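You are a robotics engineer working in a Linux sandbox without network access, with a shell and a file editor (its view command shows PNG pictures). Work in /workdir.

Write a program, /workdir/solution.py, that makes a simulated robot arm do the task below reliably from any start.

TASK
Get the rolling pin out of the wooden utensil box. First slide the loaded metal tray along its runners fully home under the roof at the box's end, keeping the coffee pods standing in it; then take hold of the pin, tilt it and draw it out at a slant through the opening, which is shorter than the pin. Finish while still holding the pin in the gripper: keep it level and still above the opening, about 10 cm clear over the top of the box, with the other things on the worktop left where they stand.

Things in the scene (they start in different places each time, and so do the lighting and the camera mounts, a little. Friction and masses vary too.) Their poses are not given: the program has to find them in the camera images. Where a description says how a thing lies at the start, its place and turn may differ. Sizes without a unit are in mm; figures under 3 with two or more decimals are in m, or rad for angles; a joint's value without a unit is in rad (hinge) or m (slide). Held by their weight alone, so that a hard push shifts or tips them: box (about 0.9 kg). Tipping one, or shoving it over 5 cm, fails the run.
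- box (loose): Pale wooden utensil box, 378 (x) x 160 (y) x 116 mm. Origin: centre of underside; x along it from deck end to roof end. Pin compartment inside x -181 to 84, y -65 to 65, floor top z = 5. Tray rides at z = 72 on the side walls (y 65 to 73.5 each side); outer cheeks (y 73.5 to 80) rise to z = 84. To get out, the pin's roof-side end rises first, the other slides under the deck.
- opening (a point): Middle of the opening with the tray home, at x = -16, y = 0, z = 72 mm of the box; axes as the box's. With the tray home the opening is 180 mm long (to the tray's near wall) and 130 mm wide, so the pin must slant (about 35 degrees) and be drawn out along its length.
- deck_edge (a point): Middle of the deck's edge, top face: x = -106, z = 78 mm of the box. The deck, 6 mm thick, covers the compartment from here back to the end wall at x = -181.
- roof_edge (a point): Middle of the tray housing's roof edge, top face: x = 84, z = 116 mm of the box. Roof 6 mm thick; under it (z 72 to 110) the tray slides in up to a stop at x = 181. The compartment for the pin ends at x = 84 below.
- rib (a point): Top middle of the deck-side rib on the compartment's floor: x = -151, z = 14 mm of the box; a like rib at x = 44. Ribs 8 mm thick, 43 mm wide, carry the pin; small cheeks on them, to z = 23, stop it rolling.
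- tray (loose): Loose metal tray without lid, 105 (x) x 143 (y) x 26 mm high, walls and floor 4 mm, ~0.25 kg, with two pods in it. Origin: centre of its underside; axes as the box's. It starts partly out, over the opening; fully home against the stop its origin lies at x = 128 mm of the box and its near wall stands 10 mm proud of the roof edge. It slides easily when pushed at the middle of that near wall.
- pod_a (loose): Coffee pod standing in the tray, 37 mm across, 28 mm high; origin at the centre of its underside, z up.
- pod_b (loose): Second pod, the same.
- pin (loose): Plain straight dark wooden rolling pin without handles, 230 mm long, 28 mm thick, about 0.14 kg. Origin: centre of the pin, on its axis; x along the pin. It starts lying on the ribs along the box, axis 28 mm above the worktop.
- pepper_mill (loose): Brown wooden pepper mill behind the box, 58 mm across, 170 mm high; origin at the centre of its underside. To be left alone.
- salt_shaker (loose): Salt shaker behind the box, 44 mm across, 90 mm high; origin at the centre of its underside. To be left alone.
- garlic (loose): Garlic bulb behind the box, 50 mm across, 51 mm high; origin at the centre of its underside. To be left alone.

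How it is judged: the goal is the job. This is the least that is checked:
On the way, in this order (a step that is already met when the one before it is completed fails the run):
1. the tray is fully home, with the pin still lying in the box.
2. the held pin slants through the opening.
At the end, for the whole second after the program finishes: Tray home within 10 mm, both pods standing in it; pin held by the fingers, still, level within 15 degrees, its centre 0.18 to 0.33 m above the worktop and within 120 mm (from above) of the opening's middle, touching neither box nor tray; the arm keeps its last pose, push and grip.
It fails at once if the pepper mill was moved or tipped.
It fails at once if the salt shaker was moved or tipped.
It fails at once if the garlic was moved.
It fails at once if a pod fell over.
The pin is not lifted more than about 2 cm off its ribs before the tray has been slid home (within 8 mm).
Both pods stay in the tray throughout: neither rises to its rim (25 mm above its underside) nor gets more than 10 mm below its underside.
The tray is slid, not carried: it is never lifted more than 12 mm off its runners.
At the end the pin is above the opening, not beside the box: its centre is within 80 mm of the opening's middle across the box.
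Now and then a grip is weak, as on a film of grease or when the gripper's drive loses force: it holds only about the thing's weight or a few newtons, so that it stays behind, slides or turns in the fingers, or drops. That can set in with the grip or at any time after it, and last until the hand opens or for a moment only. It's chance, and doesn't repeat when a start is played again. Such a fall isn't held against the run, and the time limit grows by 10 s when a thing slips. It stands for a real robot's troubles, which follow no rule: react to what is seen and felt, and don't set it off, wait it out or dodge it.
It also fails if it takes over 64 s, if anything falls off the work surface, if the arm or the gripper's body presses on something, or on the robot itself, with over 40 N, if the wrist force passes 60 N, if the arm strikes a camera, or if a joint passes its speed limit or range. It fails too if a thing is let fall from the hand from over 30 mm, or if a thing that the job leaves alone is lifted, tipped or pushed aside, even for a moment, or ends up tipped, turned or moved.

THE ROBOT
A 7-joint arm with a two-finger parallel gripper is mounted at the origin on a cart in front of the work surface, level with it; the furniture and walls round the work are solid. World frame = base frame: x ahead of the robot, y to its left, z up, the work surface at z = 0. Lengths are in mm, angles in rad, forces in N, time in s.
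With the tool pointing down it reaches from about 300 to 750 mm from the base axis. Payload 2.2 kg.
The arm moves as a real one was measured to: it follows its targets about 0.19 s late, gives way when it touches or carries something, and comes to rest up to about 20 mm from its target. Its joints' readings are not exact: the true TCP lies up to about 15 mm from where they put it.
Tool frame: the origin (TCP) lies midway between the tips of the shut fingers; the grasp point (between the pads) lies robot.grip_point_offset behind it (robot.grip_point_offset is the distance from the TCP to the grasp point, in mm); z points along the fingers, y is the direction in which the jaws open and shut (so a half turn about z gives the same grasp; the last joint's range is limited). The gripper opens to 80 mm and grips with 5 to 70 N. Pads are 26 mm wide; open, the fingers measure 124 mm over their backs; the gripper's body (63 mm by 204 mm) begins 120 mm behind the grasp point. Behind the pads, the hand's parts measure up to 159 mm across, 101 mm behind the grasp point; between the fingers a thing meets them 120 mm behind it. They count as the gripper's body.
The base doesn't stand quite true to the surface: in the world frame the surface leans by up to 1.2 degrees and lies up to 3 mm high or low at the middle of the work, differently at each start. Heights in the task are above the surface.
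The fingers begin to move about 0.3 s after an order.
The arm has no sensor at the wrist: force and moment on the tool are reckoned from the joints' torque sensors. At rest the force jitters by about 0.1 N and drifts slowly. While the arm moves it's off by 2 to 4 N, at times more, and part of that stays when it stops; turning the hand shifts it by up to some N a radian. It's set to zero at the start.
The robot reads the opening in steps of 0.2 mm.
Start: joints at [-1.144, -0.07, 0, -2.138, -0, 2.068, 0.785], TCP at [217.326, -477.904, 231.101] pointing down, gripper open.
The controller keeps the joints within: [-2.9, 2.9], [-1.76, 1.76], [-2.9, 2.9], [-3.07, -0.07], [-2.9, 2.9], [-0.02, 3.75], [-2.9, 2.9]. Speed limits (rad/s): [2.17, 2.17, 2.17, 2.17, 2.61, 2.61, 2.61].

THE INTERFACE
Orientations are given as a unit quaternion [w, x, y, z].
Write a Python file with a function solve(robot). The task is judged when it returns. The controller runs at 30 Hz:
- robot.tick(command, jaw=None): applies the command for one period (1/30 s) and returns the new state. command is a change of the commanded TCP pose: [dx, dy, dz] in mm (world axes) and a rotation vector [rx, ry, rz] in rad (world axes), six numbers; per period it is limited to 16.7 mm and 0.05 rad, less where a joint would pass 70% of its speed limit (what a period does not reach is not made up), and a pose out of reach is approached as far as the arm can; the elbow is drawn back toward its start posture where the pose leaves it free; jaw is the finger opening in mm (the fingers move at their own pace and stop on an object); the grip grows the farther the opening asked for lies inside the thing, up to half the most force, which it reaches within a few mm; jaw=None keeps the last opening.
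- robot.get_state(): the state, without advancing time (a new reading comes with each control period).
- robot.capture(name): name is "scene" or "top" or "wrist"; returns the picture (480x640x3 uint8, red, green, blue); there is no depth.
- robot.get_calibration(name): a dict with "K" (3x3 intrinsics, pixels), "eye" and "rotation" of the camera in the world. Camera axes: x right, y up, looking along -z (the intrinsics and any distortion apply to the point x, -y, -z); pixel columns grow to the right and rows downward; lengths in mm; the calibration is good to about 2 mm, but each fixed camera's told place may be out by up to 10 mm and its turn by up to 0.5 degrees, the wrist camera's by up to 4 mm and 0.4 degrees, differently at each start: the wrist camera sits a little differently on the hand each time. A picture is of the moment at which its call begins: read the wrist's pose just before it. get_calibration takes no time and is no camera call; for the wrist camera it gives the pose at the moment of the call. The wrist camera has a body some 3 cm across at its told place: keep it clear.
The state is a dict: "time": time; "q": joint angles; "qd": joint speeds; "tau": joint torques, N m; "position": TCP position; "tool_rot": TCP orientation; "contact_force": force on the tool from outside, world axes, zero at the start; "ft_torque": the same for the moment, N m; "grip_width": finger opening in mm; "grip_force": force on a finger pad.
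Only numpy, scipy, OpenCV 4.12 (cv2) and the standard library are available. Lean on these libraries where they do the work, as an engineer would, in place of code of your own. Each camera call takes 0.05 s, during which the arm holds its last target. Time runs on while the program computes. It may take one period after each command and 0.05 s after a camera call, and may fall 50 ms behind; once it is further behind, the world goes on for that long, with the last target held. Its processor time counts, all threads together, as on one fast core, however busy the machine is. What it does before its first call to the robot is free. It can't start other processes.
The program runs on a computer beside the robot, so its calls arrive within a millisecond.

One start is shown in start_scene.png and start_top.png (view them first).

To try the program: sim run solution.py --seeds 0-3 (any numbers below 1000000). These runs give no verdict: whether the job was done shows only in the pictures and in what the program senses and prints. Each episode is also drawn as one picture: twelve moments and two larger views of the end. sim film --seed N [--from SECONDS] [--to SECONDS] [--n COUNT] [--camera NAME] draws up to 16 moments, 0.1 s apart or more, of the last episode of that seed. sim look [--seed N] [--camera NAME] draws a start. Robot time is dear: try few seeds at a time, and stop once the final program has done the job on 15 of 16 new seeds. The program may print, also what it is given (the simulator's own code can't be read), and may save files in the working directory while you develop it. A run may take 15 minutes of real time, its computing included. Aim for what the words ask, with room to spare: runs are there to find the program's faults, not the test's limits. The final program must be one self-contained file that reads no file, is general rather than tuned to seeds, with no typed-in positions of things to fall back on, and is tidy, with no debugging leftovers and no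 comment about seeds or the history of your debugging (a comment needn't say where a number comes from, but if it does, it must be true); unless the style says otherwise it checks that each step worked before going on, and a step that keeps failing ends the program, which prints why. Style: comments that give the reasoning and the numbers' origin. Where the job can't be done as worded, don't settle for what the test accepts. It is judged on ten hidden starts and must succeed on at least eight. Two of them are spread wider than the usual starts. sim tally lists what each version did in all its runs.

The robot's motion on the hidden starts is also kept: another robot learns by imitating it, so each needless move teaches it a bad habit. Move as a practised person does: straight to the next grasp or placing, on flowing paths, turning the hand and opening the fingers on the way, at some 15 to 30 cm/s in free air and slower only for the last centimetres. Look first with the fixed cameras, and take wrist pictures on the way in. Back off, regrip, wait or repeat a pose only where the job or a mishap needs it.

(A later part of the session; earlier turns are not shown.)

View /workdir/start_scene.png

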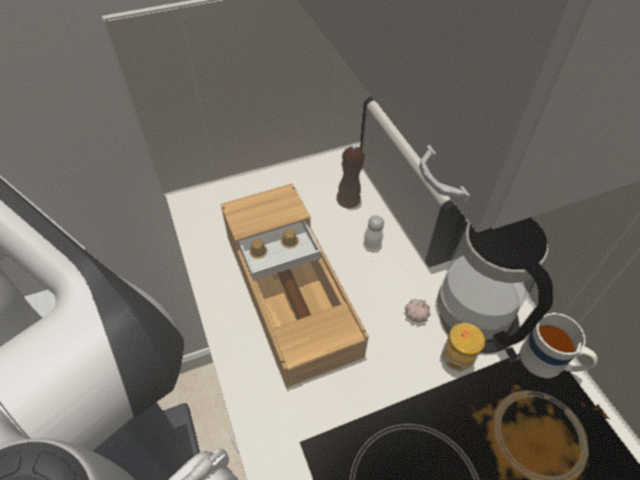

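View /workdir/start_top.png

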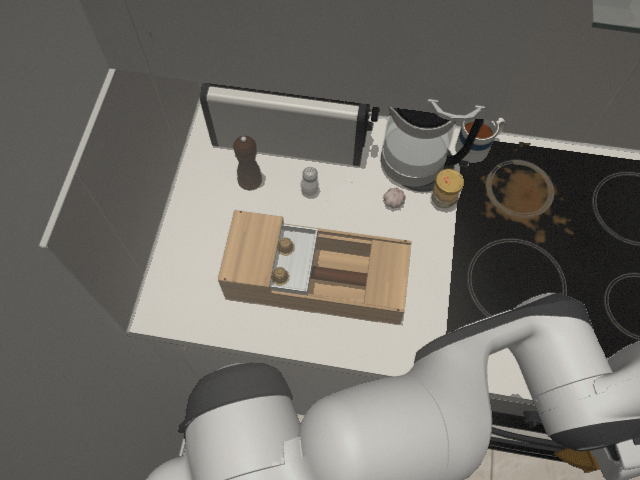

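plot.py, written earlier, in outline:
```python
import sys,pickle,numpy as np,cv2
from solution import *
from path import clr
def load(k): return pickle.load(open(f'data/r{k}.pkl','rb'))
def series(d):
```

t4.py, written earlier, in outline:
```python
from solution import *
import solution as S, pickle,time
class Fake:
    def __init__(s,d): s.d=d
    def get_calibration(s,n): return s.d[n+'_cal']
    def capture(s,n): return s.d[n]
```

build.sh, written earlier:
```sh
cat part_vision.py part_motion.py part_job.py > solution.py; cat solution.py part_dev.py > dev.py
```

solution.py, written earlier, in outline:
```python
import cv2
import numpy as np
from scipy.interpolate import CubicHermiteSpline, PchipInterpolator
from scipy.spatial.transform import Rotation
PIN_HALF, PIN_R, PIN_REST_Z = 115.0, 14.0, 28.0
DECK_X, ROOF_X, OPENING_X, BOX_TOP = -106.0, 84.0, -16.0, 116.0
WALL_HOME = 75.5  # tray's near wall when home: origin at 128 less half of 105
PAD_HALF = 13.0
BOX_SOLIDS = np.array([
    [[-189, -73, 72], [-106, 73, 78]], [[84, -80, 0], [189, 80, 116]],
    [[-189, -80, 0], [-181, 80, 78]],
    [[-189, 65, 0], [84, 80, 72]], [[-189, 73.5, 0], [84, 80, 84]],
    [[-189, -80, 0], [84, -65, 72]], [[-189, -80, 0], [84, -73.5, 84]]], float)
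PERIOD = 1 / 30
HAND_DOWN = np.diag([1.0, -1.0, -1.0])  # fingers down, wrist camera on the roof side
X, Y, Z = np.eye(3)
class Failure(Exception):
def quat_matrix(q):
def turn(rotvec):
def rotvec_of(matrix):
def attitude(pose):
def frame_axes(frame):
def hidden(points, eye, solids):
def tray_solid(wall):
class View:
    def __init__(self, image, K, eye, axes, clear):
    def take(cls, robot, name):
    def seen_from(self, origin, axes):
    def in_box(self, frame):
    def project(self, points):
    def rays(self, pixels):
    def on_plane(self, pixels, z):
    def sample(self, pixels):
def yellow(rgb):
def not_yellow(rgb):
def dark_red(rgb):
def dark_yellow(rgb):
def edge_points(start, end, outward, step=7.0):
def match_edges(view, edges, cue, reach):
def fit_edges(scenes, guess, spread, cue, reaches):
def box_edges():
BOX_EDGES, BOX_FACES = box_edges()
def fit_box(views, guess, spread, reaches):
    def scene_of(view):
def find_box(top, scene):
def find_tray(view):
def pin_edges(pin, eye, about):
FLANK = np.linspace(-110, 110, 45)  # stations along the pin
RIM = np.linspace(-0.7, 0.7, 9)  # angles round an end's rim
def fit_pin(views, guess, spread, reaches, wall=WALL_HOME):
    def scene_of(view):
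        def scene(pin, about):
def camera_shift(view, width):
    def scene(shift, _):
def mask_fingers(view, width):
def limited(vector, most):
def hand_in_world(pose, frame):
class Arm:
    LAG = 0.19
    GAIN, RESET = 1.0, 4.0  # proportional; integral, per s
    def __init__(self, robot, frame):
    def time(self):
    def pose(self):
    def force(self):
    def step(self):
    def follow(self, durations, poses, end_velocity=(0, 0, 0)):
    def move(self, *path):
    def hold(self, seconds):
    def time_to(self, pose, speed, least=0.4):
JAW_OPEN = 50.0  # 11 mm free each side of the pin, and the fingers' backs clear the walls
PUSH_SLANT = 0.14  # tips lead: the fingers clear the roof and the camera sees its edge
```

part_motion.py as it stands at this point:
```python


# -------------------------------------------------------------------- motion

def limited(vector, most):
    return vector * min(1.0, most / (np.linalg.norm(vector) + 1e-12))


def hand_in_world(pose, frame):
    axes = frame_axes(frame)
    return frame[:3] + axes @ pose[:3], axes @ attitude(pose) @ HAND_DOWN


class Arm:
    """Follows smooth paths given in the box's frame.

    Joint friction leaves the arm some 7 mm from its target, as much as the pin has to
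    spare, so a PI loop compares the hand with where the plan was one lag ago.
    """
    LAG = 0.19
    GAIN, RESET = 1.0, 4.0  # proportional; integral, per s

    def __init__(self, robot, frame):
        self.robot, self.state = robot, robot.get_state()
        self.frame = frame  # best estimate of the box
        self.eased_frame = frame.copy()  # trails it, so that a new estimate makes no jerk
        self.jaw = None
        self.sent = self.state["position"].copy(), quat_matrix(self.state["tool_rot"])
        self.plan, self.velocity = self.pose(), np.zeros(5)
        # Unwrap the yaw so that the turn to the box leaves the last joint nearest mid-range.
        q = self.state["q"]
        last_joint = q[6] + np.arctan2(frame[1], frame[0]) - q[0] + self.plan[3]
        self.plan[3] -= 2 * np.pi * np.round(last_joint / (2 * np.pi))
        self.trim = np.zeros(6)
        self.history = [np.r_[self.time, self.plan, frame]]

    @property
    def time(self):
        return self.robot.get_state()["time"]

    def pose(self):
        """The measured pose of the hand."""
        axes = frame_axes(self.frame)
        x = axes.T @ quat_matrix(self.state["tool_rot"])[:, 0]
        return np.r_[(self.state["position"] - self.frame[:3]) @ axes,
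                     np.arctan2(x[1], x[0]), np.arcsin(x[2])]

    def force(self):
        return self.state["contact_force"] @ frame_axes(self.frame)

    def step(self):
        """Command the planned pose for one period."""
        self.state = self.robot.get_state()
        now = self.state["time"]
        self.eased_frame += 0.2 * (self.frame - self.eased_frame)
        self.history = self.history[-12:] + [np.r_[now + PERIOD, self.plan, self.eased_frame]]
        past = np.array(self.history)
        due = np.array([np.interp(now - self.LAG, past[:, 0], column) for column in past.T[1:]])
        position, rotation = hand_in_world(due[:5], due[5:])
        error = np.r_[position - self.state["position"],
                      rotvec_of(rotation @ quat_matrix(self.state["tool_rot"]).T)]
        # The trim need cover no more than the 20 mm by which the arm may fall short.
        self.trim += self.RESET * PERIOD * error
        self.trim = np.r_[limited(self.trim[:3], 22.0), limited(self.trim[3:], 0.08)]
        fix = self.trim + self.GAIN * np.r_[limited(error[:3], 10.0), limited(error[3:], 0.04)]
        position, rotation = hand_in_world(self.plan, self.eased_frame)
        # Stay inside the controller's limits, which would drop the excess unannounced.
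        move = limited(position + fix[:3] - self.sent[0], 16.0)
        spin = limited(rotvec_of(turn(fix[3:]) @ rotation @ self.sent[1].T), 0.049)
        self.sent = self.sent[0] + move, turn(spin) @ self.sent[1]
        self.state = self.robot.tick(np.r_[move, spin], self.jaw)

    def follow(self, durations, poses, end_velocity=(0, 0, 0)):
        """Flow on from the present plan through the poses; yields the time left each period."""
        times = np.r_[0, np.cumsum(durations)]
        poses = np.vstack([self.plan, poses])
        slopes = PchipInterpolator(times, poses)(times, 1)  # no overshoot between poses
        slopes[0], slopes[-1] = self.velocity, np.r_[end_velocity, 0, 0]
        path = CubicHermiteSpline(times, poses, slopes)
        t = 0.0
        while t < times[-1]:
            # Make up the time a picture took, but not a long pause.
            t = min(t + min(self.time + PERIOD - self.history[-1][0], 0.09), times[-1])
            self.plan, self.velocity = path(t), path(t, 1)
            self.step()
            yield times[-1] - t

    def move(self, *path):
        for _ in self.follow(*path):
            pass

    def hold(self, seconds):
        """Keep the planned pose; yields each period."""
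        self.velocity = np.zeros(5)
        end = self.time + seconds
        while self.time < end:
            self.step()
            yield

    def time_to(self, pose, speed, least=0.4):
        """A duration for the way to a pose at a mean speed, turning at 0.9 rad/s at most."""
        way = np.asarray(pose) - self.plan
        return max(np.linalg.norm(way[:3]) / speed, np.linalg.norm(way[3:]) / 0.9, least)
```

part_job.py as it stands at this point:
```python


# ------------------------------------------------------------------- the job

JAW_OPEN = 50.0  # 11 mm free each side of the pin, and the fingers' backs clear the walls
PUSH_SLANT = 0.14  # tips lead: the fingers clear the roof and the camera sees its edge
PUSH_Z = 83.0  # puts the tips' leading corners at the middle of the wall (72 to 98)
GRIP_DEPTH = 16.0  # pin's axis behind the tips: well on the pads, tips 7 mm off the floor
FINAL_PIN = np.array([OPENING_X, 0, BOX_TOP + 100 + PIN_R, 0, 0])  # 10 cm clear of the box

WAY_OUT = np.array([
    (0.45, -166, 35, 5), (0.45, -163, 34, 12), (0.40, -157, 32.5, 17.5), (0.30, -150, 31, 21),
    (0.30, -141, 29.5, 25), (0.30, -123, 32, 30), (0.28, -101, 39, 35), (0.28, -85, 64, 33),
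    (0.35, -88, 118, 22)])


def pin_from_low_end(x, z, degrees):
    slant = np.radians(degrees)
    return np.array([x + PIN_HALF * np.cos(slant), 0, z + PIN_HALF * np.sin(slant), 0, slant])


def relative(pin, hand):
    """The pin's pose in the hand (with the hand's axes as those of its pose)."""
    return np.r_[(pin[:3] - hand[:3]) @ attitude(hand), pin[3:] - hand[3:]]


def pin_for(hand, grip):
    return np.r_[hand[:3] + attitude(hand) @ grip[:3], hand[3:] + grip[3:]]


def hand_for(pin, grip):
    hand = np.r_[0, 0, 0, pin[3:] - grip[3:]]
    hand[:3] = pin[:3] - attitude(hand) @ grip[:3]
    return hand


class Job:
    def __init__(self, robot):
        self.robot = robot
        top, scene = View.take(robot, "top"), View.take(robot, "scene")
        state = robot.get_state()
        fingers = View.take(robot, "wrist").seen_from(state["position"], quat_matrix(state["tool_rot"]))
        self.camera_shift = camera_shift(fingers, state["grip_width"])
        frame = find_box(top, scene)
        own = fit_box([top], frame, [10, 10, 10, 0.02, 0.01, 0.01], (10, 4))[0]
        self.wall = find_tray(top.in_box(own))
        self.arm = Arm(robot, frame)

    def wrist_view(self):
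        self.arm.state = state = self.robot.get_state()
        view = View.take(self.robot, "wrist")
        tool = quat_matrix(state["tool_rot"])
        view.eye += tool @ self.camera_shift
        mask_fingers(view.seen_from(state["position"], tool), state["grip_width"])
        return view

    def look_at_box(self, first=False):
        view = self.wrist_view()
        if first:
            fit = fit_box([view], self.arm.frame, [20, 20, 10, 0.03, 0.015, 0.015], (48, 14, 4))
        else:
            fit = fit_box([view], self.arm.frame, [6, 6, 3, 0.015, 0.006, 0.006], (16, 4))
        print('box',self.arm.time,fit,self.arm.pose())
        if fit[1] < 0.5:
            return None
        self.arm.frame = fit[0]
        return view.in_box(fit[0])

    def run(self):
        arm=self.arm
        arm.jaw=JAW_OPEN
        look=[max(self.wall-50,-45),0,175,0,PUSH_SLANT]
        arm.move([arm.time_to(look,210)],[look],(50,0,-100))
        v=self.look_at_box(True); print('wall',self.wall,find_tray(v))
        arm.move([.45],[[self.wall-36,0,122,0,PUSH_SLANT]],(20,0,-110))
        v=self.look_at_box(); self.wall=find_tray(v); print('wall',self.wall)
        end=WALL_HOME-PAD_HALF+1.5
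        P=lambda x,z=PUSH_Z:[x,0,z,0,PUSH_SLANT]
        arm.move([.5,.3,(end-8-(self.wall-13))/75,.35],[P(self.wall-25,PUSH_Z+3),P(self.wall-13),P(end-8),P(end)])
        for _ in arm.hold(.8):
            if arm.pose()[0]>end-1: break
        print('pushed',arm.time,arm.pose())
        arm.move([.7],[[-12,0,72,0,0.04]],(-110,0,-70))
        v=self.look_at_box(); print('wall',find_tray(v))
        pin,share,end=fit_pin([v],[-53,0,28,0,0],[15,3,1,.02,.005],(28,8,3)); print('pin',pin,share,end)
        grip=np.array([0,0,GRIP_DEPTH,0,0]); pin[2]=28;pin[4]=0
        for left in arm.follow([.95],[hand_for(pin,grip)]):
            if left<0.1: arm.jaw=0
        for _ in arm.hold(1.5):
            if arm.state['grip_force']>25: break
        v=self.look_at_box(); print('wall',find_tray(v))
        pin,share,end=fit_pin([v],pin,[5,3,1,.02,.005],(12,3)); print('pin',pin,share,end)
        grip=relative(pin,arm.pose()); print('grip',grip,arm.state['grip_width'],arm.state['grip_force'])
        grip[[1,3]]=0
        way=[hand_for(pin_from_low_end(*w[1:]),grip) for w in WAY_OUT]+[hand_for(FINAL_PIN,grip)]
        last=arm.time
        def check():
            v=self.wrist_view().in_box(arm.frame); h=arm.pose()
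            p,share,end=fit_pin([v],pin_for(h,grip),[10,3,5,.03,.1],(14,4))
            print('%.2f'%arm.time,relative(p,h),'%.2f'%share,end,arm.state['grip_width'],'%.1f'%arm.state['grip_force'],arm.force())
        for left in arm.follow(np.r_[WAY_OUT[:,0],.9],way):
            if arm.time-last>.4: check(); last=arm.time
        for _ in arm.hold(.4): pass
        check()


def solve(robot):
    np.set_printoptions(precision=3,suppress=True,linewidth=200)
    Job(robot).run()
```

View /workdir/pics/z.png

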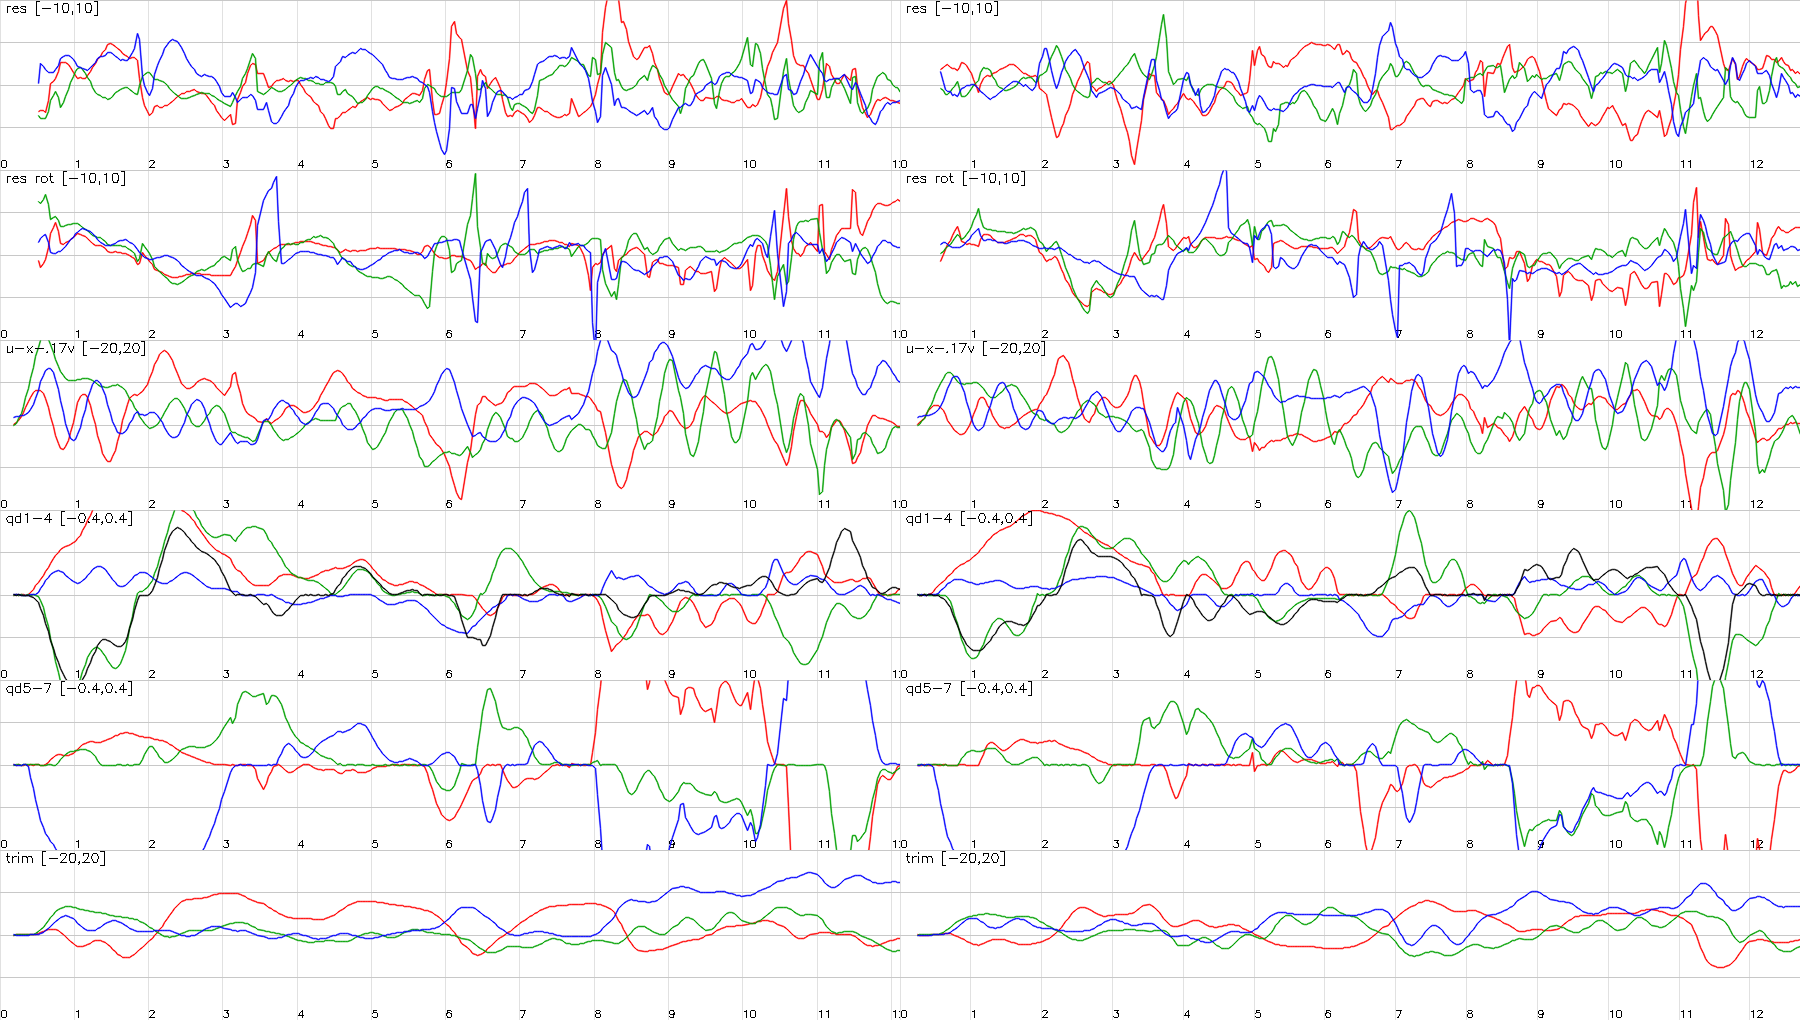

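```bash
cd /workdir; cat > tune.py <<'E'
import numpy as np, itertools
w=np.logspace(-1,1.9,300); s=1j*w; dt=1/30; z=np.exp(s*dt)
plants=[(0.09,0.095,0.008),(0.11,0.09,0.009),(0.09,0.16,0.01),(0.09,0.13,0.002),(0.07,0.11,0.011)]
def ms(kp,ki,kd):
    C=kp+ki*dt/(1-1/z)+kd*(1-1/z)/dt
    return [np.abs(1/(1+C*np.exp(-s*(d+dt/2))/(1+a*s+b*s*s))).max() for d,a,b in plants]
print(np.round(ms(1,4,0),1))
for ki in (2,2.5,3,3.5,4,5):
    r=min((max(ms(kp,ki,kd)),kp,kd) for kp in np.arange(0,1,.05) for kd in np.arange(0,.08,.005)); print(ki,np.round(r,3), np.round(min((max(ms(kp,ki,0)),kp) for kp in np.arange(0,1,.05)),2))
E
python3 tune.py
```

```text
[26.4  4.5  3.2  2.3 10. ]
2 [1.271 0.1   0.025] [1.54 0.1 ]
2.5 [1.335 0.15  0.025] [1.77 0.1 ]
3 [1.398 0.15  0.035] [2.08 0.1 ]
3.5 [1.471 0.2   0.035] [2.51 0.15]
4 [1.565 0.2   0.04 ] [3.15 0.15]
5 [1.724 0.2   0.055] [6.35 0.15]
```

```bash
cd /workdir; python3 - <<'E'
s=open('part_motion.py').read()
s=s.replace('''so a PI loop compares the hand with where the plan was one lag ago.
    """
    LAG = 0.19
    GAIN, RESET = 1.0, 4.0  # proportional; integral, per s
''','''so a PID loop compares the hand with where the plan was one lag ago.
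    """
    LAG = 0.2
    # The arm answers like 0.1 s of dead time and a spring of about 10 rad/s; these gains
    # keep the loop round it well damped.
    KP, KI, KD = 0.25, 3.5, 0.04
''')
s=s.replace('''        self.trim = np.zeros(6)
''','''        self.trim, self.error, self.error_rate = np.zeros((3, 6))
''')
s=s.replace('''        self.eased_frame += 0.2''','''        elapsed = max(now + PERIOD - self.history[-1][0], PERIOD)
        self.eased_frame += 0.2''')
s=s.replace('''        # The trim need''','''        self.error_rate += 0.7 * ((error - self.error) / elapsed - self.error_rate)
        self.error = error
        # The trim need''')
s=s.replace("self.trim += self.RESET * PERIOD * error","self.trim += self.KI * min(elapsed, 0.09) * error")
s=s.replace("fix = self.trim + self.GAIN * np.r_[limited(error[:3], 10.0), limited(error[3:], 0.04)]","fix = self.trim + self.KP * error + self.KD * self.error_rate")
open('part_motion.py','w').write(s)
s=open('part_job.py').read()
s=s.replace("        last=arm.time\n","        last=arm.time; arm.trim[2]+=6\n")
open('part_job.py','w').write(s)
E
sh build.sh; sim run dev.py --seeds 2-9 > out.txt; cut -c1-150 out.txt
```

```text
seed 2: ran (13.54 s, 0.11 s of it while the program computed)
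  peaks (forces smoothed over 0.04 s; joint_speed as a share of its limit): {'wrist_N': 2.33, 'joint_speed': 0.38}
  printed:
    key 14486
    box 3.1167 (array([506.795,  -1.289,   0.169,   1.402,  -0.008,   0.009]), np.float64(1.0081967213114753)) [-53.608   0.641 189.254  -0.031   0.13
    wall 11.5 11.0
    box 3.6 (array([506.385,  -0.049,  -0.507,   1.403,  -0.009,   0.007]), np.float64(1.0)) [-25.511   0.376 145.141   0.009   0.147]
    wall 10.0
    pushed 5.5667 [63.572  0.108 82.317 -0.003  0.146]
    box 6.3167 (array([505.403,   1.246,   1.238,   1.405,  -0.01 ,   0.004]), np.float64(0.9473684210526315)) [17.459 -8.19  79.267 -0.     0.065]
    wall 75.5
    pin [-50.405  -0.308  27.648  -0.003  -0.   ] 0.9770114942528736 True
    box 7.7667 (array([504.302,   1.438,   0.85 ,   1.404,  -0.01 ,  -0.003]), np.float64(1.0)) [-50.687   0.483  11.308   0.004   0.002]
    wall None
    pin [-49.937  -0.224  27.689  -0.003  -0.001] 0.9344262295081968 True
    grip [ 0.606  0.429 15.675 -0.007  0.004] 24.990000000000002 35.09674698114395
    8.22 [ 1.829  0.089 11.381 -0.004 -0.   ] 1.02 True 23.970000000000002 30.5 [ 1.182  2.703 -2.394]
    8.67 [ 1.924  0.161 12.385 -0.006 -0.011] 0.93 True 23.970000000000002 30.5 [-0.223  2.447 -1.382]
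    9.12 [ 1.804  0.089 12.474 -0.006 -0.006] 1.00 True 23.970000000000002 30.5 [ 1.229  2.809 -1.816]
    9.57 [ 1.606  0.109 12.706 -0.006 -0.003] 1.00 True 23.970000000000002 30.5 [-0.358  2.57  -1.361]
    10.05 [ 1.409  0.14  13.004 -0.007 -0.005] 0.95 True 23.970000000000002 30.5 [-0.055  2.546 -1.148]
    10.53 [ 1.823  0.292 13.175 -0.009 -0.024] 0.98 True 23.970000000000002 30.5 [-0.292  2.874 -3.051]
    11.02 [ 1.948  0.029 12.712 -0.008 -0.025] 0.98 True 23.970000000000002 30.5 [ 1.227  1.848 -0.384]
    11.47 [ 1.891  0.348 13.462 -0.008 -0.03 ] 0.98 True 23.970000000000002 30.5 [ 1.175  2.448 -1.151]
    12.18 [ 1.79   0.163 12.739 -0.006 -0.015] 0.97 True 23.970000000000002 30.5 [ 1.318  1.775 -2.344]
seed 3: ran (14.27 s, 0.17 s of it while the program computed)
  peaks (forces smoothed over 0.04 s; joint_speed as a share of its limit): {'wrist_N': 2.53, 'joint_speed': 0.35}
  printed:
    key 20609
    box 3.35 (array([531.583,  45.921,  -2.355,   1.604,  -0.01 ,   0.021]), np.float64(0.9495798319327731)) [-60.357   2.331 191.25   -0.034   0.139]
    wall -13.5 -15.0
    box 3.8333 (array([531.382,  48.022,  -2.994,   1.606,  -0.012,   0.018]), np.float64(1.054945054945055)) [-43.282  -1.734 143.794  -0.001   0.161
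    wall -15.5
    pushed 6.2333 [63.17   2.478 82.194  0.001  0.139]
    box 6.9833 (array([531.457,  49.837,  -0.556,   1.606,  -0.012,   0.015]), np.float64(0.9333333333333333)) [15.322 -4.221 80.428 -0.001  0.063]
    wall 74.5
    pin [-45.494  -0.297  27.644  -0.005  -0.   ] 0.9777777777777777 True
    box 8.4667 (array([530.554,  49.792,  -1.042,   1.602,  -0.012,   0.01 ]), np.float64(1.025)) [-46.549  -0.806  11.5     0.005   0.003]
    wall None
    pin [-45.118  -1.662  27.571   0.004  -0.001] 1.0327868852459017 True
    grip [ 1.315  0.232 15.354 -0.005  0.002] 24.990000000000002 35.09431466460228
    8.92 [ 2.162  0.087 12.54  -0.003  0.005] 1.02 True 24.990000000000002 35.0 [-1.033  2.641 -4.131]
    9.37 [ 2.384  0.108 13.102 -0.005 -0.016] 0.96 True 24.990000000000002 35.0 [-1.337  2.659 -3.374]
    9.82 [ 2.325 -0.03  12.944 -0.004 -0.005] 0.96 True 24.990000000000002 35.0 [-2.259  2.184 -2.882]
    10.30 [ 2.081 -0.151 11.847 -0.001  0.016] 1.04 True 24.990000000000002 35.0 [-3.406  2.69  -3.806]
    10.78 [ 1.803 -0.117 12.45  -0.003  0.013] 1.03 True 24.990000000000002 35.0 [-2.808  1.822 -3.766]
    11.27 [ 1.987 -0.012 12.218 -0.003  0.003] 1.02 True 24.990000000000002 35.0 [-3.725  2.944 -4.077]
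    11.72 [ 2.452 -0.243 12.042 -0.003 -0.002] 1.03 True 24.990000000000002 35.0 [-2.118  2.256 -3.746]
    12.17 [ 2.281 -0.163 11.268 -0.002  0.01 ] 1.03 True 24.990000000000002 35.0 [-1.722  1.923 -3.107]
    12.88 [ 1.942 -0.05  11.823 -0.002  0.018] 1.00 True 24.990000000000002 35.0 [-1.895  3.236 -2.87 ]
seed 4: ran (13.62 s, 0.09 s of it while the program computed)
  peaks (forces smoothed over 0.04 s; joint_speed as a share of its limit): {'wrist_N': 2.63, 'joint_speed': 0.39}
  printed:
    key 18118
    box 3.125 (array([555.407,  44.494,   5.22 ,   1.402,   0.   ,   0.026]), np.float64(1.0084033613445378)) [-55.419   1.283 191.197  -0.04    0.138
    wall 12.5 11.5
    box 3.6083 (array([555.373,  45.969,   4.769,   1.404,  -0.   ,   0.025]), np.float64(1.0)) [-24.005   5.85  141.44    0.023   0.163]
    wall 11.0
    pushed 5.675 [63.205 -1.883 81.514  0.     0.141]
    box 6.425 (array([554.757,  47.626,   5.461,   1.405,  -0.001,   0.022]), np.float64(0.9342105263157895)) [16.829 -7.588 77.351 -0.002  0.063]
    wall 74.0
    pin [-39.243  -0.182  27.606  -0.001  -0.   ] 0.956989247311828 True
    box 7.9083 (array([553.349,  47.847,   5.189,   1.404,  -0.001,   0.016]), np.float64(1.025)) [-39.633  -1.338  12.453   0.012   0.004]
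    wall None
    pin [-41.255  -2.605  27.668   0.003  -0.   ] 1.0819672131147542 True
    grip [-1.714  0.232 14.736 -0.01   0.001] 25.16 35.07851555943489
    8.39 [-1.222  0.014 12.751 -0.006  0.   ] 1.03 True 25.16 35.0 [ 5.007 -6.03  -2.329]
    8.84 [-0.851 -0.004 12.953 -0.008 -0.007] 0.98 True 25.16 35.0 [ 3.06  -6.164 -1.713]
    9.29 [-0.915 -0.108 12.674 -0.007  0.007] 1.00 True 25.16 35.0 [ 2.823 -6.908 -1.2  ]
    9.74 [-1.245 -0.213 11.927 -0.005  0.027] 0.98 True 25.16 35.0 [ 2.691 -7.085 -2.024]
    10.19 [-1.363 -0.099 12.822 -0.006  0.013] 1.03 True 25.16 35.0 [ 2.338 -6.065 -0.868]
    10.68 [-1.17   0.031 12.854 -0.008  0.004] 1.03 True 25.16 35.0 [ 1.511 -6.728 -3.147]
    11.16 [-0.837 -0.077 12.664 -0.007  0.   ] 1.05 True 25.16 35.0 [ 2.903 -6.104 -1.95 ]
    11.64 [-0.947 -0.137 11.901 -0.006  0.009] 1.02 True 25.16 35.0 [ 3.105 -6.75  -1.658]
    12.32 [-0.913 -0.131 11.95  -0.006  0.008] 1.02 True 25.16 35.0 [ 4.539 -6.942 -2.321]
seed 5: ran (14.09 s, 0.19 s of it while the program computed)
  peaks (forces smoothed over 0.04 s; joint_speed as a share of its limit): {'wrist_N': 4.13, 'joint_speed': 0.43}
  printed:
    key 20549
    box 3.2083 (array([463.118,  87.412,   1.947,   1.477,  -0.008,   0.008]), np.float64(0.9830508474576272)) [-62.026   1.078 190.679  -0.035   0.13
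    wall -15.5 -17.0
    box 3.6583 (array([462.758,  88.568,   1.77 ,   1.478,  -0.01 ,   0.008]), np.float64(0.9818181818181818)) [-43.293  -0.743 147.416   0.007   0.14
    wall -17.5
    pushed 6.025 [63.395 -0.48  82.639 -0.     0.14 ]
    box 6.775 (array([461.584,  90.264,   3.518,   1.48 ,  -0.01 ,   0.005]), np.float64(0.8)) [19.633 -8.518 76.963  0.001  0.066]
    wall 76.0
    pin [-42.266  -0.442  27.666  -0.001  -0.   ] 0.967032967032967 True
    box 8.2583 (array([460.472,  90.391,   2.412,   1.48 ,  -0.01 ,   0.002]), np.float64(0.65)) [-43.195  -1.98   11.751   0.011   0.003]
    wall None
    pin [-42.433  -2.828  27.731   0.     -0.   ] 0.9672131147540983 True
    grip [ 0.754  0.304 14.748 -0.012 -0.   ] 24.990000000000002 35.09007766842842
    8.71 [ 1.538 -0.097 12.017 -0.007  0.018] 0.98 True 24.990000000000002 35.0 [-4.3   -0.769 -1.04 ]
    9.16 [ 1.492  0.062 13.089 -0.009  0.002] 0.95 True 24.990000000000002 35.0 [-5.445 -2.284 -1.33 ]
    9.64 [ 1.129 -0.018 13.007 -0.009  0.013] 0.96 True 24.990000000000002 35.0 [-7.017 -1.316 -1.376]
    10.09 [ 1.05  -0.004 13.016 -0.009  0.014] 0.96 True 24.990000000000002 35.0 [-7.426 -2.006 -3.05 ]
    10.54 [ 0.896 -0.042 12.73  -0.009  0.023] 0.95 True 24.990000000000002 35.0 [-6.294 -1.385 -4.003]
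    10.99 [ 1.236 -0.153 11.705 -0.009  0.022] 1.00 True 24.990000000000002 35.0 [-8.815 -2.129 -4.032]
    11.44 [ 1.488 -0.268 11.83  -0.009  0.018] 1.05 True 24.990000000000002 35.0 [-6.807 -0.957 -2.86 ]
    11.93 [ 0.912  0.055 12.074 -0.007  0.023] 1.02 True 24.990000000000002 35.0 [-6.931 -1.466 -1.265]
    12.68 [ 1.146 -0.2   11.006 -0.006  0.037] 1.02 True 24.990000000000002 35.0 [-5.86  -0.923 -0.27 ]
seed 6: ran (13.7 s, 0.1 s of it while the program computed)
  peaks (forces smoothed over 0.04 s; joint_speed as a share of its limit): {'wrist_N': 2.05, 'joint_speed': 0.38}
  printed:
    key 3478
    box 3.3 (array([535.75 ,  96.596,   5.606,   1.515,  -0.005,   0.02 ]), np.float64(0.9180327868852459)) [-33.629   1.042 190.289  -0.031   0.144]
    wall 30.5 30.5
    box 3.75 (array([535.48 ,  97.803,   5.435,   1.517,  -0.005,   0.017]), np.float64(0.9)) [ -5.041  -0.662 146.276   0.02    0.161]
    wall 30.0
    pushed 5.65 [63.127 -1.376 81.394  0.001  0.139]
    box 6.4 (array([534.546,  99.675,   6.525,   1.52 ,  -0.006,   0.014]), np.float64(0.9868421052631579)) [17.304 -8.233 77.228 -0.002  0.065]
    wall 74.0
    pin [-43.913   0.073  27.62   -0.001  -0.   ] 0.9775280898876404 True
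    box 7.8833 (array([533.053,  99.733,   5.821,   1.521,  -0.006,   0.007]), np.float64(1.0)) [-44.692  -1.091  12.571   0.008   0.004]
    wall None
    pin [-43.853  -2.296  27.628   0.002  -0.001] 1.0166666666666666 True
    grip [ 0.705  0.242 14.058 -0.005  0.002] 24.990000000000002 35.09536609053612
    8.33 [ 1.159  0.01  12.045 -0.002  0.006] 1.02 True 24.990000000000002 35.0 [-4.422  5.834 -1.552]
    8.78 [ 1.235  0.108 12.958 -0.004 -0.006] 0.91 False 24.990000000000002 35.0 [-5.994  4.776 -0.693]
    9.27 [ 1.112  0.023 12.855 -0.004  0.002] 0.96 True 24.990000000000002 35.0 [-7.332  4.763 -3.026]
    9.72 [ 0.875  0.062 13.156 -0.004  0.006] 0.95 True 24.990000000000002 35.0 [-5.558  4.158 -1.851]
    10.17 [ 0.912 -0.073 12.214 -0.002  0.016] 1.02 True 24.990000000000002 35.0 [-5.662  5.093 -1.832]
    10.62 [ 1.116 -0.014 12.006 -0.003  0.01 ] 1.02 True 24.990000000000002 35.0 [-6.133  4.961 -2.298]
    11.07 [ 1.442 -0.121 11.888 -0.003  0.006] 1.02 True 24.990000000000002 35.0 [-5.381  6.334 -2.507]
    11.55 [ 1.255 -0.061 11.377 -0.002  0.012] 1.02 True 24.990000000000002 35.0 [-5.433  4.547 -1.683]
    12.30 [ 1.322 -0.105 11.287 -0.002  0.012] 1.02 True 24.990000000000002 35.0 [-6.723  5.515 -1.677]
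seed 7: ran (13.79 s, 0.09 s of it while the program computed)
  peaks (forces smoothed over 0.04 s; joint_speed as a share of its limit): {'wrist_N': 1.9, 'joint_speed': 0.4}
  printed:
    key 11184
    box 3.1917 (array([459.381,  16.445,   1.694,   1.461,  -0.014,   0.01 ]), np.float64(1.0)) [-61.399   2.073 190.833  -0.036   0.136]
    wall -3.5 -4.5
    box 3.6417 (array([459.356,  17.837,   1.603,   1.464,  -0.016,   0.011]), np.float64(1.0089285714285714)) [-38.783   0.212 149.404   0.002   0.14
    wall -5.0
    pushed 5.8083 [63.037  0.2   82.595 -0.003  0.144]
    box 6.5917 (array([459.171,  20.296,   2.827,   1.465,  -0.016,   0.009]), np.float64(0.868421052631579)) [13.832 -7.691 79.221 -0.     0.06 ]
    wall 75.0
    pin [-47.713  -0.043  27.648  -0.002  -0.   ] 0.945054945054945 True
    box 8.075 (array([457.32 ,  20.499,   2.33 ,   1.463,  -0.016,   0.004]), np.float64(0.725)) [-48.43    0.353  11.2     0.011   0.002]
    wall None
    pin [-48.462  -1.2    27.675   0.004  -0.   ] 0.9354838709677419 True
    grip [-0.112  0.408 15.788 -0.008  0.002] 25.16 35.06257876753807
    8.53 [ 0.886  0.199 11.943 -0.004  0.007] 1.03 True 24.990000000000002 35.0 [-1.914  4.072 -1.199]
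    8.97 [ 1.106  0.178 12.256 -0.005  0.002] 1.00 True 24.990000000000002 35.0 [-1.731  4.462 -1.768]
    9.43 [ 1.105  0.104 12.476 -0.006  0.003] 1.04 True 24.990000000000002 35.0 [-3.027  4.977 -2.192]
    9.91 [ 0.962  0.054 11.894 -0.005  0.014] 1.00 True 24.990000000000002 35.0 [-2.69   3.843 -0.882]
    10.39 [ 0.73   0.05  11.722 -0.004  0.019] 1.00 True 24.990000000000002 35.0 [-3.125  3.989 -2.361]
    10.84 [ 0.961  0.105 11.689 -0.005  0.008] 1.02 True 24.990000000000002 35.0 [-3.162  4.704 -1.717]
    11.29 [ 1.49  -0.101 11.243 -0.005  0.003] 1.02 True 24.990000000000002 35.0 [-2.047  3.154 -1.767]
    11.74 [ 0.922  0.202 11.277 -0.004  0.015] 0.99 True 24.990000000000002 35.0 [-1.215  4.568 -1.505]
    12.49 [ 0.826  0.096 11.159 -0.004  0.023] 0.97 True 24.990000000000002 35.0 [-1.645  4.687 -1.145]
seed 8: ran (13.75 s, 0.08 s of it while the program computed)
  peaks (forces smoothed over 0.04 s; joint_speed as a share of its limit): {'wrist_N': 2.26, 'joint_speed': 0.35}
  printed:
    key 13292
    box 3.45 (array([496.85 ,   5.375,   0.653,   1.677,  -0.007,   0.032]), np.float64(1.0)) [-37.676   1.805 190.237  -0.028   0.139]
    wall 26.0 24.5
    box 3.9 (array([496.365,   6.769,   0.415,   1.679,  -0.007,   0.029]), np.float64(1.0)) [-14.288  -3.321 146.059   0.022   0.161]
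    wall 24.5
    pushed 5.8 [63.079 -0.714 81.11   0.003  0.136]
    box 6.55 (array([495.714,   8.347,   2.268,   1.678,  -0.008,   0.026]), np.float64(0.8961038961038961)) [16.071  0.704 82.207 -0.002  0.064]
    wall 73.5
    pin [-40.392  -0.297  27.598   0.     -0.   ] 0.956989247311828 True
    box 8.0333 (array([494.624,   8.178,   1.582,   1.681,  -0.008,   0.019]), np.float64(1.0)) [-42.153  -1.49   11.767   0.014   0.003]
    wall None
    pin [-43.09   -2.274  27.541   0.002  -0.   ] 1.0491803278688525 True
    grip [-1.111  0.223 14.802 -0.009  0.004] 24.990000000000002 35.092023611068726
    8.52 [-0.424  0.209 13.101  0.002  0.005] 1.00 True 24.14 28.2 [ 8.457 -7.679 -1.302]
    8.97 [-0.633  0.094 13.052  0.002  0.005] 0.96 True 24.14 28.2 [ 7.745 -8.197 -1.173]
    9.42 [-0.572  0.028 12.715  0.003  0.016] 1.00 True 24.14 28.2 [ 6.624 -7.981 -0.277]
    9.87 [-0.765  0.066 12.83   0.003  0.02 ] 1.00 True 24.14 28.2 [ 5.936 -7.715  0.648]
    10.32 [-0.774  0.054 13.112  0.002  0.012] 1.00 True 24.14 28.2 [ 5.506 -8.831 -0.138]
    10.80 [-0.649  0.116 13.228  0.002  0.003] 1.00 True 24.14 28.2 [ 5.105 -8.774 -1.269]
    11.28 [-0.661 -0.036 12.628  0.002  0.003] 1.02 True 24.14 28.2 [ 5.936 -8.135 -0.495]
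    11.77 [-0.443 -0.041 12.213  0.002  0.01 ] 1.02 True 24.14 28.2 [ 7.309 -8.294 -0.549]
    12.45 [-0.551  0.179 12.127  0.002  0.019] 1.02 True 24.14 28.2 [ 6.838 -8.585 -1.041]
seed 9: ran (13.86 s, 0.06 s of it while the program computed)
  peaks (forces smoothed over 0.04 s; joint_speed as a share of its limit): {'wrist_N': 4.37, 'joint_speed': 0.39}
  printed:
    key 3521
    box 3.425 (array([461.946, -92.394,   2.616,   1.675,  -0.002,   0.033]), np.float64(1.0)) [-43.601   5.678 192.715  -0.03    0.149]
    wall 17.0 17.0
    box 3.875 (array([461.7  , -90.803,   1.736,   1.676,  -0.002,   0.031]), np.float64(1.010752688172043)) [-20.185  -1.632 147.408   0.017   0.164]
    wall 16.5
    pushed 5.875 [63.103  1.256 83.268  0.003  0.135]
    box 6.6583 (array([462.086, -89.169,   4.316,   1.68 ,  -0.002,   0.026]), np.float64(0.961038961038961)) [14.845  4.223 83.293 -0.004  0.061]
    wall 75.0
    pin [-42.198   0.088  27.628  -0.002  -0.   ] 0.967741935483871 True
    box 8.1417 (array([460.832, -89.381,   3.372,   1.684,  -0.002,   0.02 ]), np.float64(1.0)) [-44.676  -1.72   11.479   0.011   0.002]
    wall None
    pin [-40.85   -2.5    27.661  -0.001  -0.001] 0.9344262295081968 True
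    grip [ 3.659  0.296 14.981 -0.008  0.003] 24.990000000000002 35.09776130318642
    8.59 [ 4.511  0.192 12.788 -0.006 -0.007] 0.94 True 24.990000000000002 35.0 [ 3.399  6.033 -3.394]
    9.04 [ 4.714  0.206 13.258 -0.007 -0.017] 1.00 True 24.990000000000002 35.0 [ 2.032  3.787 -3.755]
    9.49 [ 4.521  0.158 13.027 -0.007 -0.008] 0.98 True 24.990000000000002 35.0 [ 1.604  4.892 -2.213]
    9.94 [ 4.333  0.078 12.876 -0.007 -0.003] 0.95 True 24.990000000000002 35.0 [ 1.585  4.189 -1.446]
    10.43 [ 4.231  0.062 12.685 -0.007  0.001] 0.94 True 24.990000000000002 35.0 [ 0.974  4.132 -2.539]
    10.91 [ 4.448  0.164 12.868 -0.009 -0.009] 0.94 True 24.990000000000002 35.0 [ 1.506  5.691 -2.271]
    11.39 [ 4.549  0.172 12.962 -0.009 -0.015] 0.97 True 24.990000000000002 35.0 [ 2.131  4.392 -1.951]
    11.84 [ 4.534 -0.001 12.511 -0.007 -0.009] 0.94 True 24.990000000000002 35.0 [ 3.553  4.877 -2.144]
    12.56 [ 4.614  0.182 12.624 -0.008 -0.012] 0.89 True 24.990000000000002 35.0 [ 2.053  5.094 -2.199]
seed 2 drawn, picture: /workdir/pics/film_20_2.png
seed 3 drawn, picture: /workdir/pics/film_20_3.png
seed 4 drawn, picture: /workdir/pics/film_20_4.png
seed 5 drawn, picture: /workdir/pics/film_20_5.png
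seed 6 drawn, picture: /workdir/pics/film_20_6.png
seed 7 drawn, picture: /workdir/pics/film_20_7.png
seed 8 drawn, picture: /workdir/pics/film_20_8.png
seed 9 drawn, picture: /workdir/pics/film_20_9.png
8 run
```

```bash
cd /workdir; python3 plot.py 14486 13292
cat > dist.py <<'E'
from plot import *; from t4 import Fake
import solution as S
np.set_printoptions(precision=3,suppress=True,linewidth=200)
keys=[5896,21264,14486,20609,18118,20549,3478,11184,13292,3521]
D=[load(k) for k in keys]
def mkproj(k1,fs=1):
    def project(self,points):
        c=(points-self.eye)@self.axes; n=c[...,:2]/np.maximum(c[...,2:],1.0)
        return n*(1+k1*np.minimum((n*n).sum(-1,keepdims=True),1.5))*self.K[0,0]*fs+self.K[:2,2]
    S.View.project=project
def wv(e,sh):
    v=View.take(Fake(e),'wrist'); s=e['state']; R=quat_matrix(s['tool_rot']); v.eye+=R@sh
    mask_fingers(v.seen_from(s['position'],R),s['grip_width']); return v
for k1 in (0,-.015,-.03,-.045,-.06,.02):
    mkproj(k1); out=[];shs=[];sha=[]
    for d in D:
        e=d['shots'][2]; s=e['state']; sh=camera_shift(View.take(Fake(e),'wrist').seen_from(s['position'],quat_matrix(s['tool_rot'])),s['grip_width']); shs.append(sh)
        f=d['shots'][6]['frame']; r=[]
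        for j in (3,4,5,6,9,11,12,13,-1):
            g,share=fit_box([wv(d['shots'][j],sh)],f,[10,10,10,.03,.05,.05],(14,4,3)); sha.append(share)
            r.append(np.r_[(g[:3]+frame_axes(g)@[50,0,90]-f[:3]-frame_axes(f)@[50,0,90])@frame_axes(f),g[5]*1000])
        out.append(r)
    out=np.array(out); print(k1,np.mean(shs,0),np.mean(sha)); print(np.median(out,0).T.round(1))
E
python3 dist.py
```

View /workdir/pics/z.png

```text
0 [0.504 0.96  1.028] 0.9446188775794137
[[-2.4 -1.2  0.3 -1.1 -1.1 -1.2 -2.2 -3.3 -1.8]
 [-1.1 -0.5  0.5  1.3  2.   3.   3.2  1.1 -2.5]
 [-1.9 -2.  -0.4 -0.1 -2.7 -4.3 -4.8 -2.7 -0.7]
 [26.  14.4  2.   3.  14.3 15.8 25.  23.7 11.9]]
-0.015 [0.469 0.952 1.18 ] 0.9416725627335694
[[-2.5 -1.1  0.4 -1.6 -1.3 -1.6 -2.4 -3.3 -1.6]
 [-1.1 -0.5  0.5  1.2  1.9  3.   3.2  1.1 -2.6]
 [-0.9 -1.3  0.1  1.  -1.8 -3.5 -4.4 -2.5 -0.2]
 [26.4  7.6 -6.6 -1.8  9.3  9.2 19.3 19.6  1.1]]
-0.03 [0.433 0.942 1.34 ] 0.9261004998193564
[[ -2.5  -1.1   0.6  -1.9  -1.4  -2.   -2.5  -3.3  -1.2]
 [ -1.1  -0.6   0.6   1.1   1.9   3.    3.3   1.1  -2.6]
 [ -0.3  -0.5   0.6   2.   -0.9  -2.7  -4.   -2.3   0.5]
 [ 27.8   4.3 -15.2  -5.8   4.2   1.9  13.8  15.5 -11.7]]
-0.045 [0.394 0.933 1.486] 0.8942241877677953
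[[ -2.5  -1.    0.7  -2.1  -1.5  -2.5  -2.8  -3.4  -1. ]
 [ -1.2  -0.5   0.5   1.    1.9   3.    3.3   1.1  -2.6]
 [  0.2  -0.1   1.2   3.    0.   -1.9  -3.5  -2.1   1.1]
 [ 29.9  -7.1 -22.4  -9.5  -0.6  -5.7   7.9  11.3 -20. ]]
-0.06 [0.36  0.922 1.637] 0.8499010949413662
[[ -2.5  -1.    0.8  -2.6  -1.7  -2.8  -3.   -3.4  -0.8]
 [ -1.2  -0.5   0.5   0.9   1.8   3.    3.3   1.1  -2.6]
 [  0.9   0.6   1.7   4.    0.8  -1.1  -3.1  -1.9   1.7]
 [ 31.7 -14.6 -29.2 -12.8  -4.8 -13.1   1.9   7.  -26.9]]
0.02 [0.552 0.974 0.825] 0.9401237644260281
[[-2.3 -1.3  0.1 -0.6 -0.8 -0.8 -2.  -3.2 -2. ]
 [-1.  -0.5  0.4  1.3  2.   2.9  3.1  1.1 -2.5]
 [-3.2 -3.  -1.  -1.3 -3.9 -5.3 -5.3 -3.  -1.8]
 [26.6 18.9 12.1  7.7 20.7 23.8 32.6 28.9 17.4]]
```

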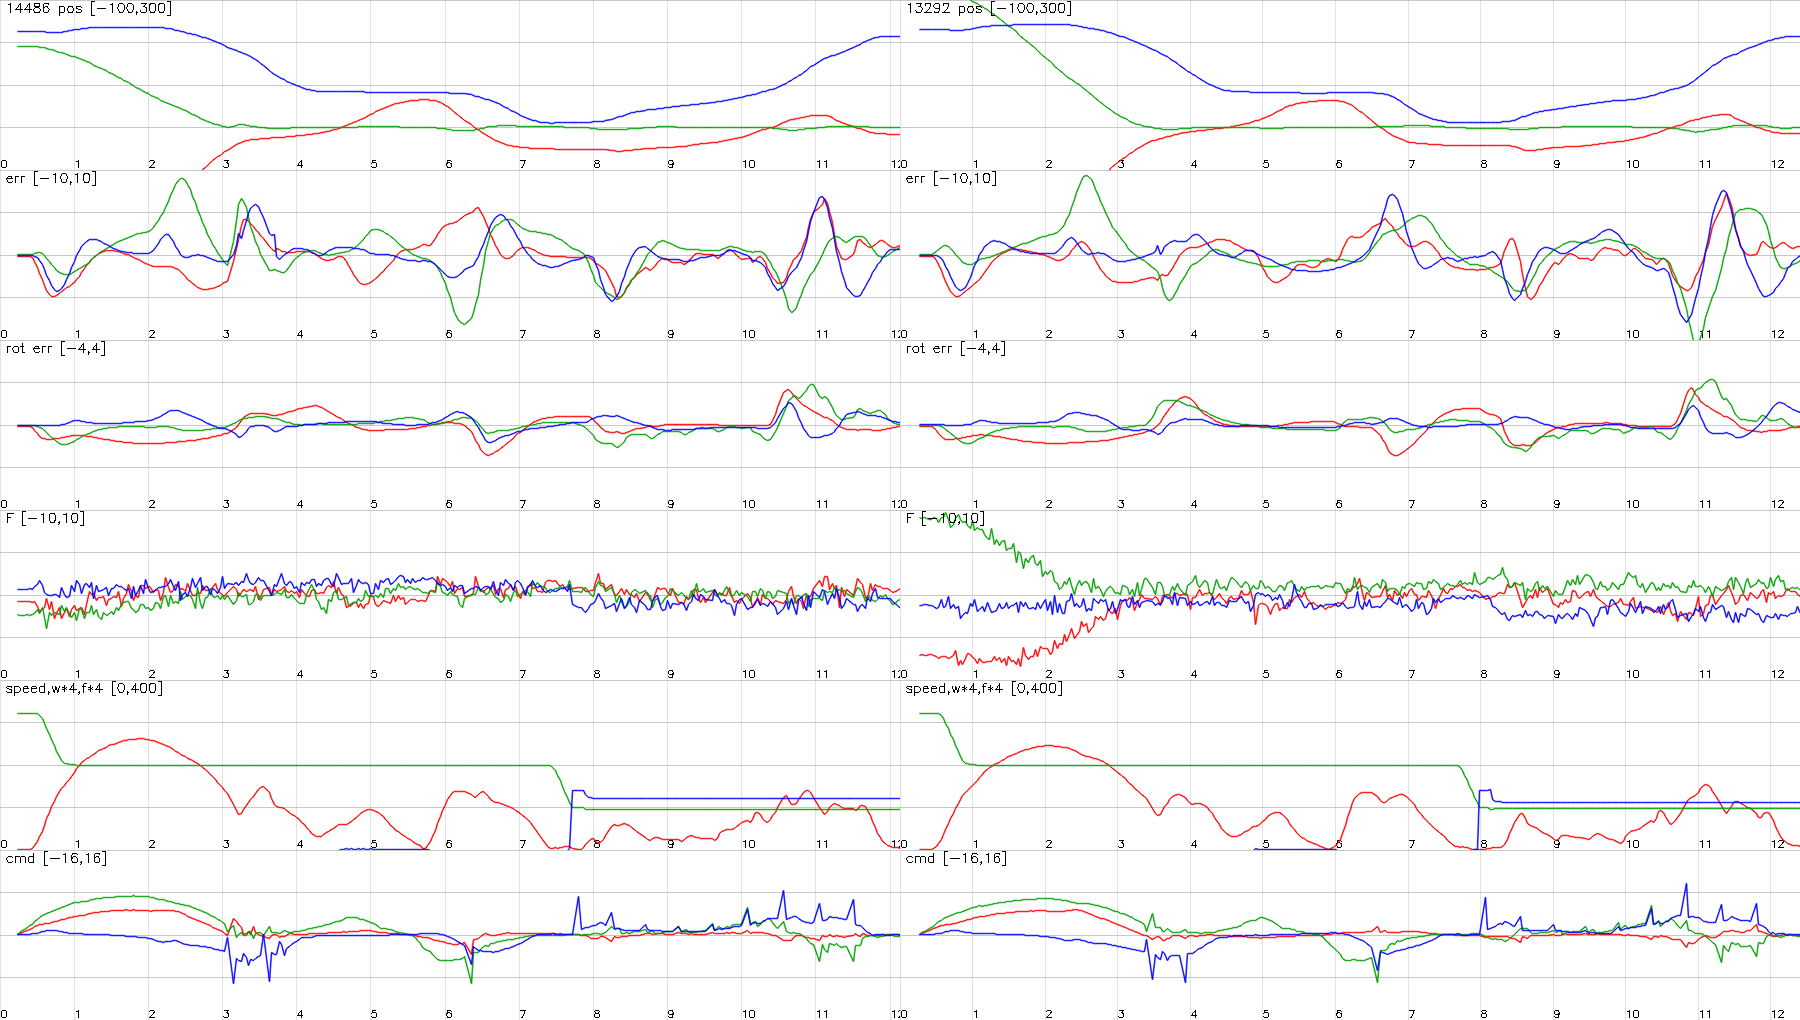

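```bash
cd /workdir; cat > clear.py <<'E'
from plot import *; from t4 import Fake
np.set_printoptions(precision=1,suppress=True,linewidth=200)
def wv(e,sh):
    v=View.take(Fake(e),'wrist'); s=e['state']; R=quat_matrix(s['tool_rot']); v.eye+=R@sh
    mask_fingers(v.seen_from(s['position'],R),s['grip_width']); return v
def hp(s,f):
    A=frame_axes(f); x=A.T@quat_matrix(s['tool_rot'])[:,0]; return np.r_[(s['position']-f[:3])@A,np.arctan2(x[1],x[0]),np.arcsin(x[2])]
if __name__=='__main__':
 for k in [14486,20609,18118,20549,3478,11184,13292,3521]:
    d=load(k); S=d['shots']; top=View.take(Fake(S[0]),'top'); sc=View.take(Fake(S[1]),'scene'); f=find_box(top,sc)
    tb=top.in_box(fit_box([top],f,[10,10,10,.02,.01,.01],(10,4))[0])
    m=cv2.morphologyEx(((top.image.mean(2)<75)&(dark_red(top.image)[0]>.09)).astype(np.uint8),cv2.MORPH_OPEN,np.ones((5,5)))
    n,lab,st,cen=cv2.connectedComponentsWithStats(m)
    print(k,'mill',[tb.on_plane(np.array([[cen[i][0],st[i,1]+st[i,3]-13]]),0)[0,:2] for i in range(1,n) if st[i,4]>400 and st[i,3]>35 and cen[i][0]<440 and cen[i][1]<230])
    e=S[2]; s=e['state']; sh=camera_shift(View.take(Fake(e),'wrist').seen_from(s['position'],quat_matrix(s['tool_rot'])),s['grip_width'])
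    f=S[7]['frame']; pin=fit_pin([wv(S[6],sh).in_box(f)],[-45,0,28,0,0],[9,3,.1,.02,.001],(20,8,3))[0]; grip=relative(pin,hp(S[6]['state'],f))
    C=np.array([clr(*(lambda p:(p[0]-115*np.cos(p[4]),p[2]-115*np.sin(p[4]),p[4]))(pin_for(hp(l,f),grip))) for l in d['log'] if l['time']>S[7]['state']['time']+.2]); print('  kin',C.min(0))
    C=[]
    for e in S[8:13]:
        g,_=fit_box([wv(e,sh)],f,[6,6,6,.015,.004,.004],(14,4)); p=pin_for(hp(e['state'],g),grip); C.append(clr(p[0]-115*np.cos(p[4]),p[2]-115*np.sin(p[4]),p[4]))
    print('  vis',np.min(C,0))
    for rr in (14,13.7):
        import solution; solution.PIN_R=rr
        print('   r',rr,np.array([fit_pin([wv(S[j],sh).in_box(S[j+1]['frame'])],pin,[1,3,30,.02,.001],(8,3),w)[0][2] for j,w in ((3,-20),(4,-20),(5,75),(6,75))]))
    solution.PIN_R=14
E
python3 clear.py
```

```text
14486 mill [array([-108.2, -255.7])]
  kin [ 8.   4.7  9.2  4.3 12.7  9.1]
  vis [ 5.8  6.8 15.4  7.3 15.9 11.8]
   r 14 [13.2 18.5 20.5 24. ]
   r 13.7 [20.3 24.6 25.7 26.7]
20609 mill [array([-222.4, -202. ])]
  kin [ 5.7  5.2  9.   7.1 12.8  9.2]
  vis [ 3.1  6.7 12.9  9.5 17.3 11.2]
   r 14 [18.7 22.  23.  25.6]
   r 13.7 [25.6 28.3 28.  28.4]
18118 mill [array([-186.3, -199.3])]
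  kin [ 7.6  4.8  9.1  3.8 11.2  8.7]
  vis [ 6.7  6.7 14.6  6.5 14.9 12.4]
   r 14 [19.2 19.4 21.2 26.4]
   r 13.7 [25.6 25.9 26.3 29.2]
20549 mill [array([-233.4, -301.3])]
  kin [ 7.6  5.1  9.5  3.9 12.9 11.8]
  vis [ 5.8  7.3 14.9  7.5 15.9 12.7]
   r 14 [14.8 18.3 20.3 26.6]
   r 13.7 [21.6 24.7 25.3 29.3]
3478 mill []
  kin [ 7.7  4.8  9.   4.  11.2  9.3]
  vis [ 6.5  7.  14.8  6.9 15.1 11.6]
   r 14 [18.3 20.8 21.9 26.5]
   r 13.7 [25.3 27.1 27.  29.2]
11184 mill [array([ 240.4, -270.3])]
  kin [ 8.   4.8  9.1  4.2 12.6 10.7]
  vis [ 5.9  7.6 14.1  7.8 15.9 12.2]
   r 14 [20.1 19.6 21.9 24.6]
   r 13.7 [26.9 26.  26.9 27.4]
13292 mill [array([-216.6, -203.2])]
  kin [ 5.3  5.   8.7  7.6 12.2  8.5]
  vis [ 2.4  8.8 14.3  9.9 16.1 11.9]
   r 14 [17.  19.1 21.  26.4]
   r 13.7 [24.  25.3 26.2 29.2]
3521 mill [array([-121.8, -250.3])]
  kin [ 4.4  4.6  8.9  3.4 11.3 10. ]
  vis [ 2.   6.8 15.8  6.5 15.2 10.9]
   r 14 [17.9 21.  21.6 25.4]
   r 13.7 [25.1 27.4 26.8 28.4]
```

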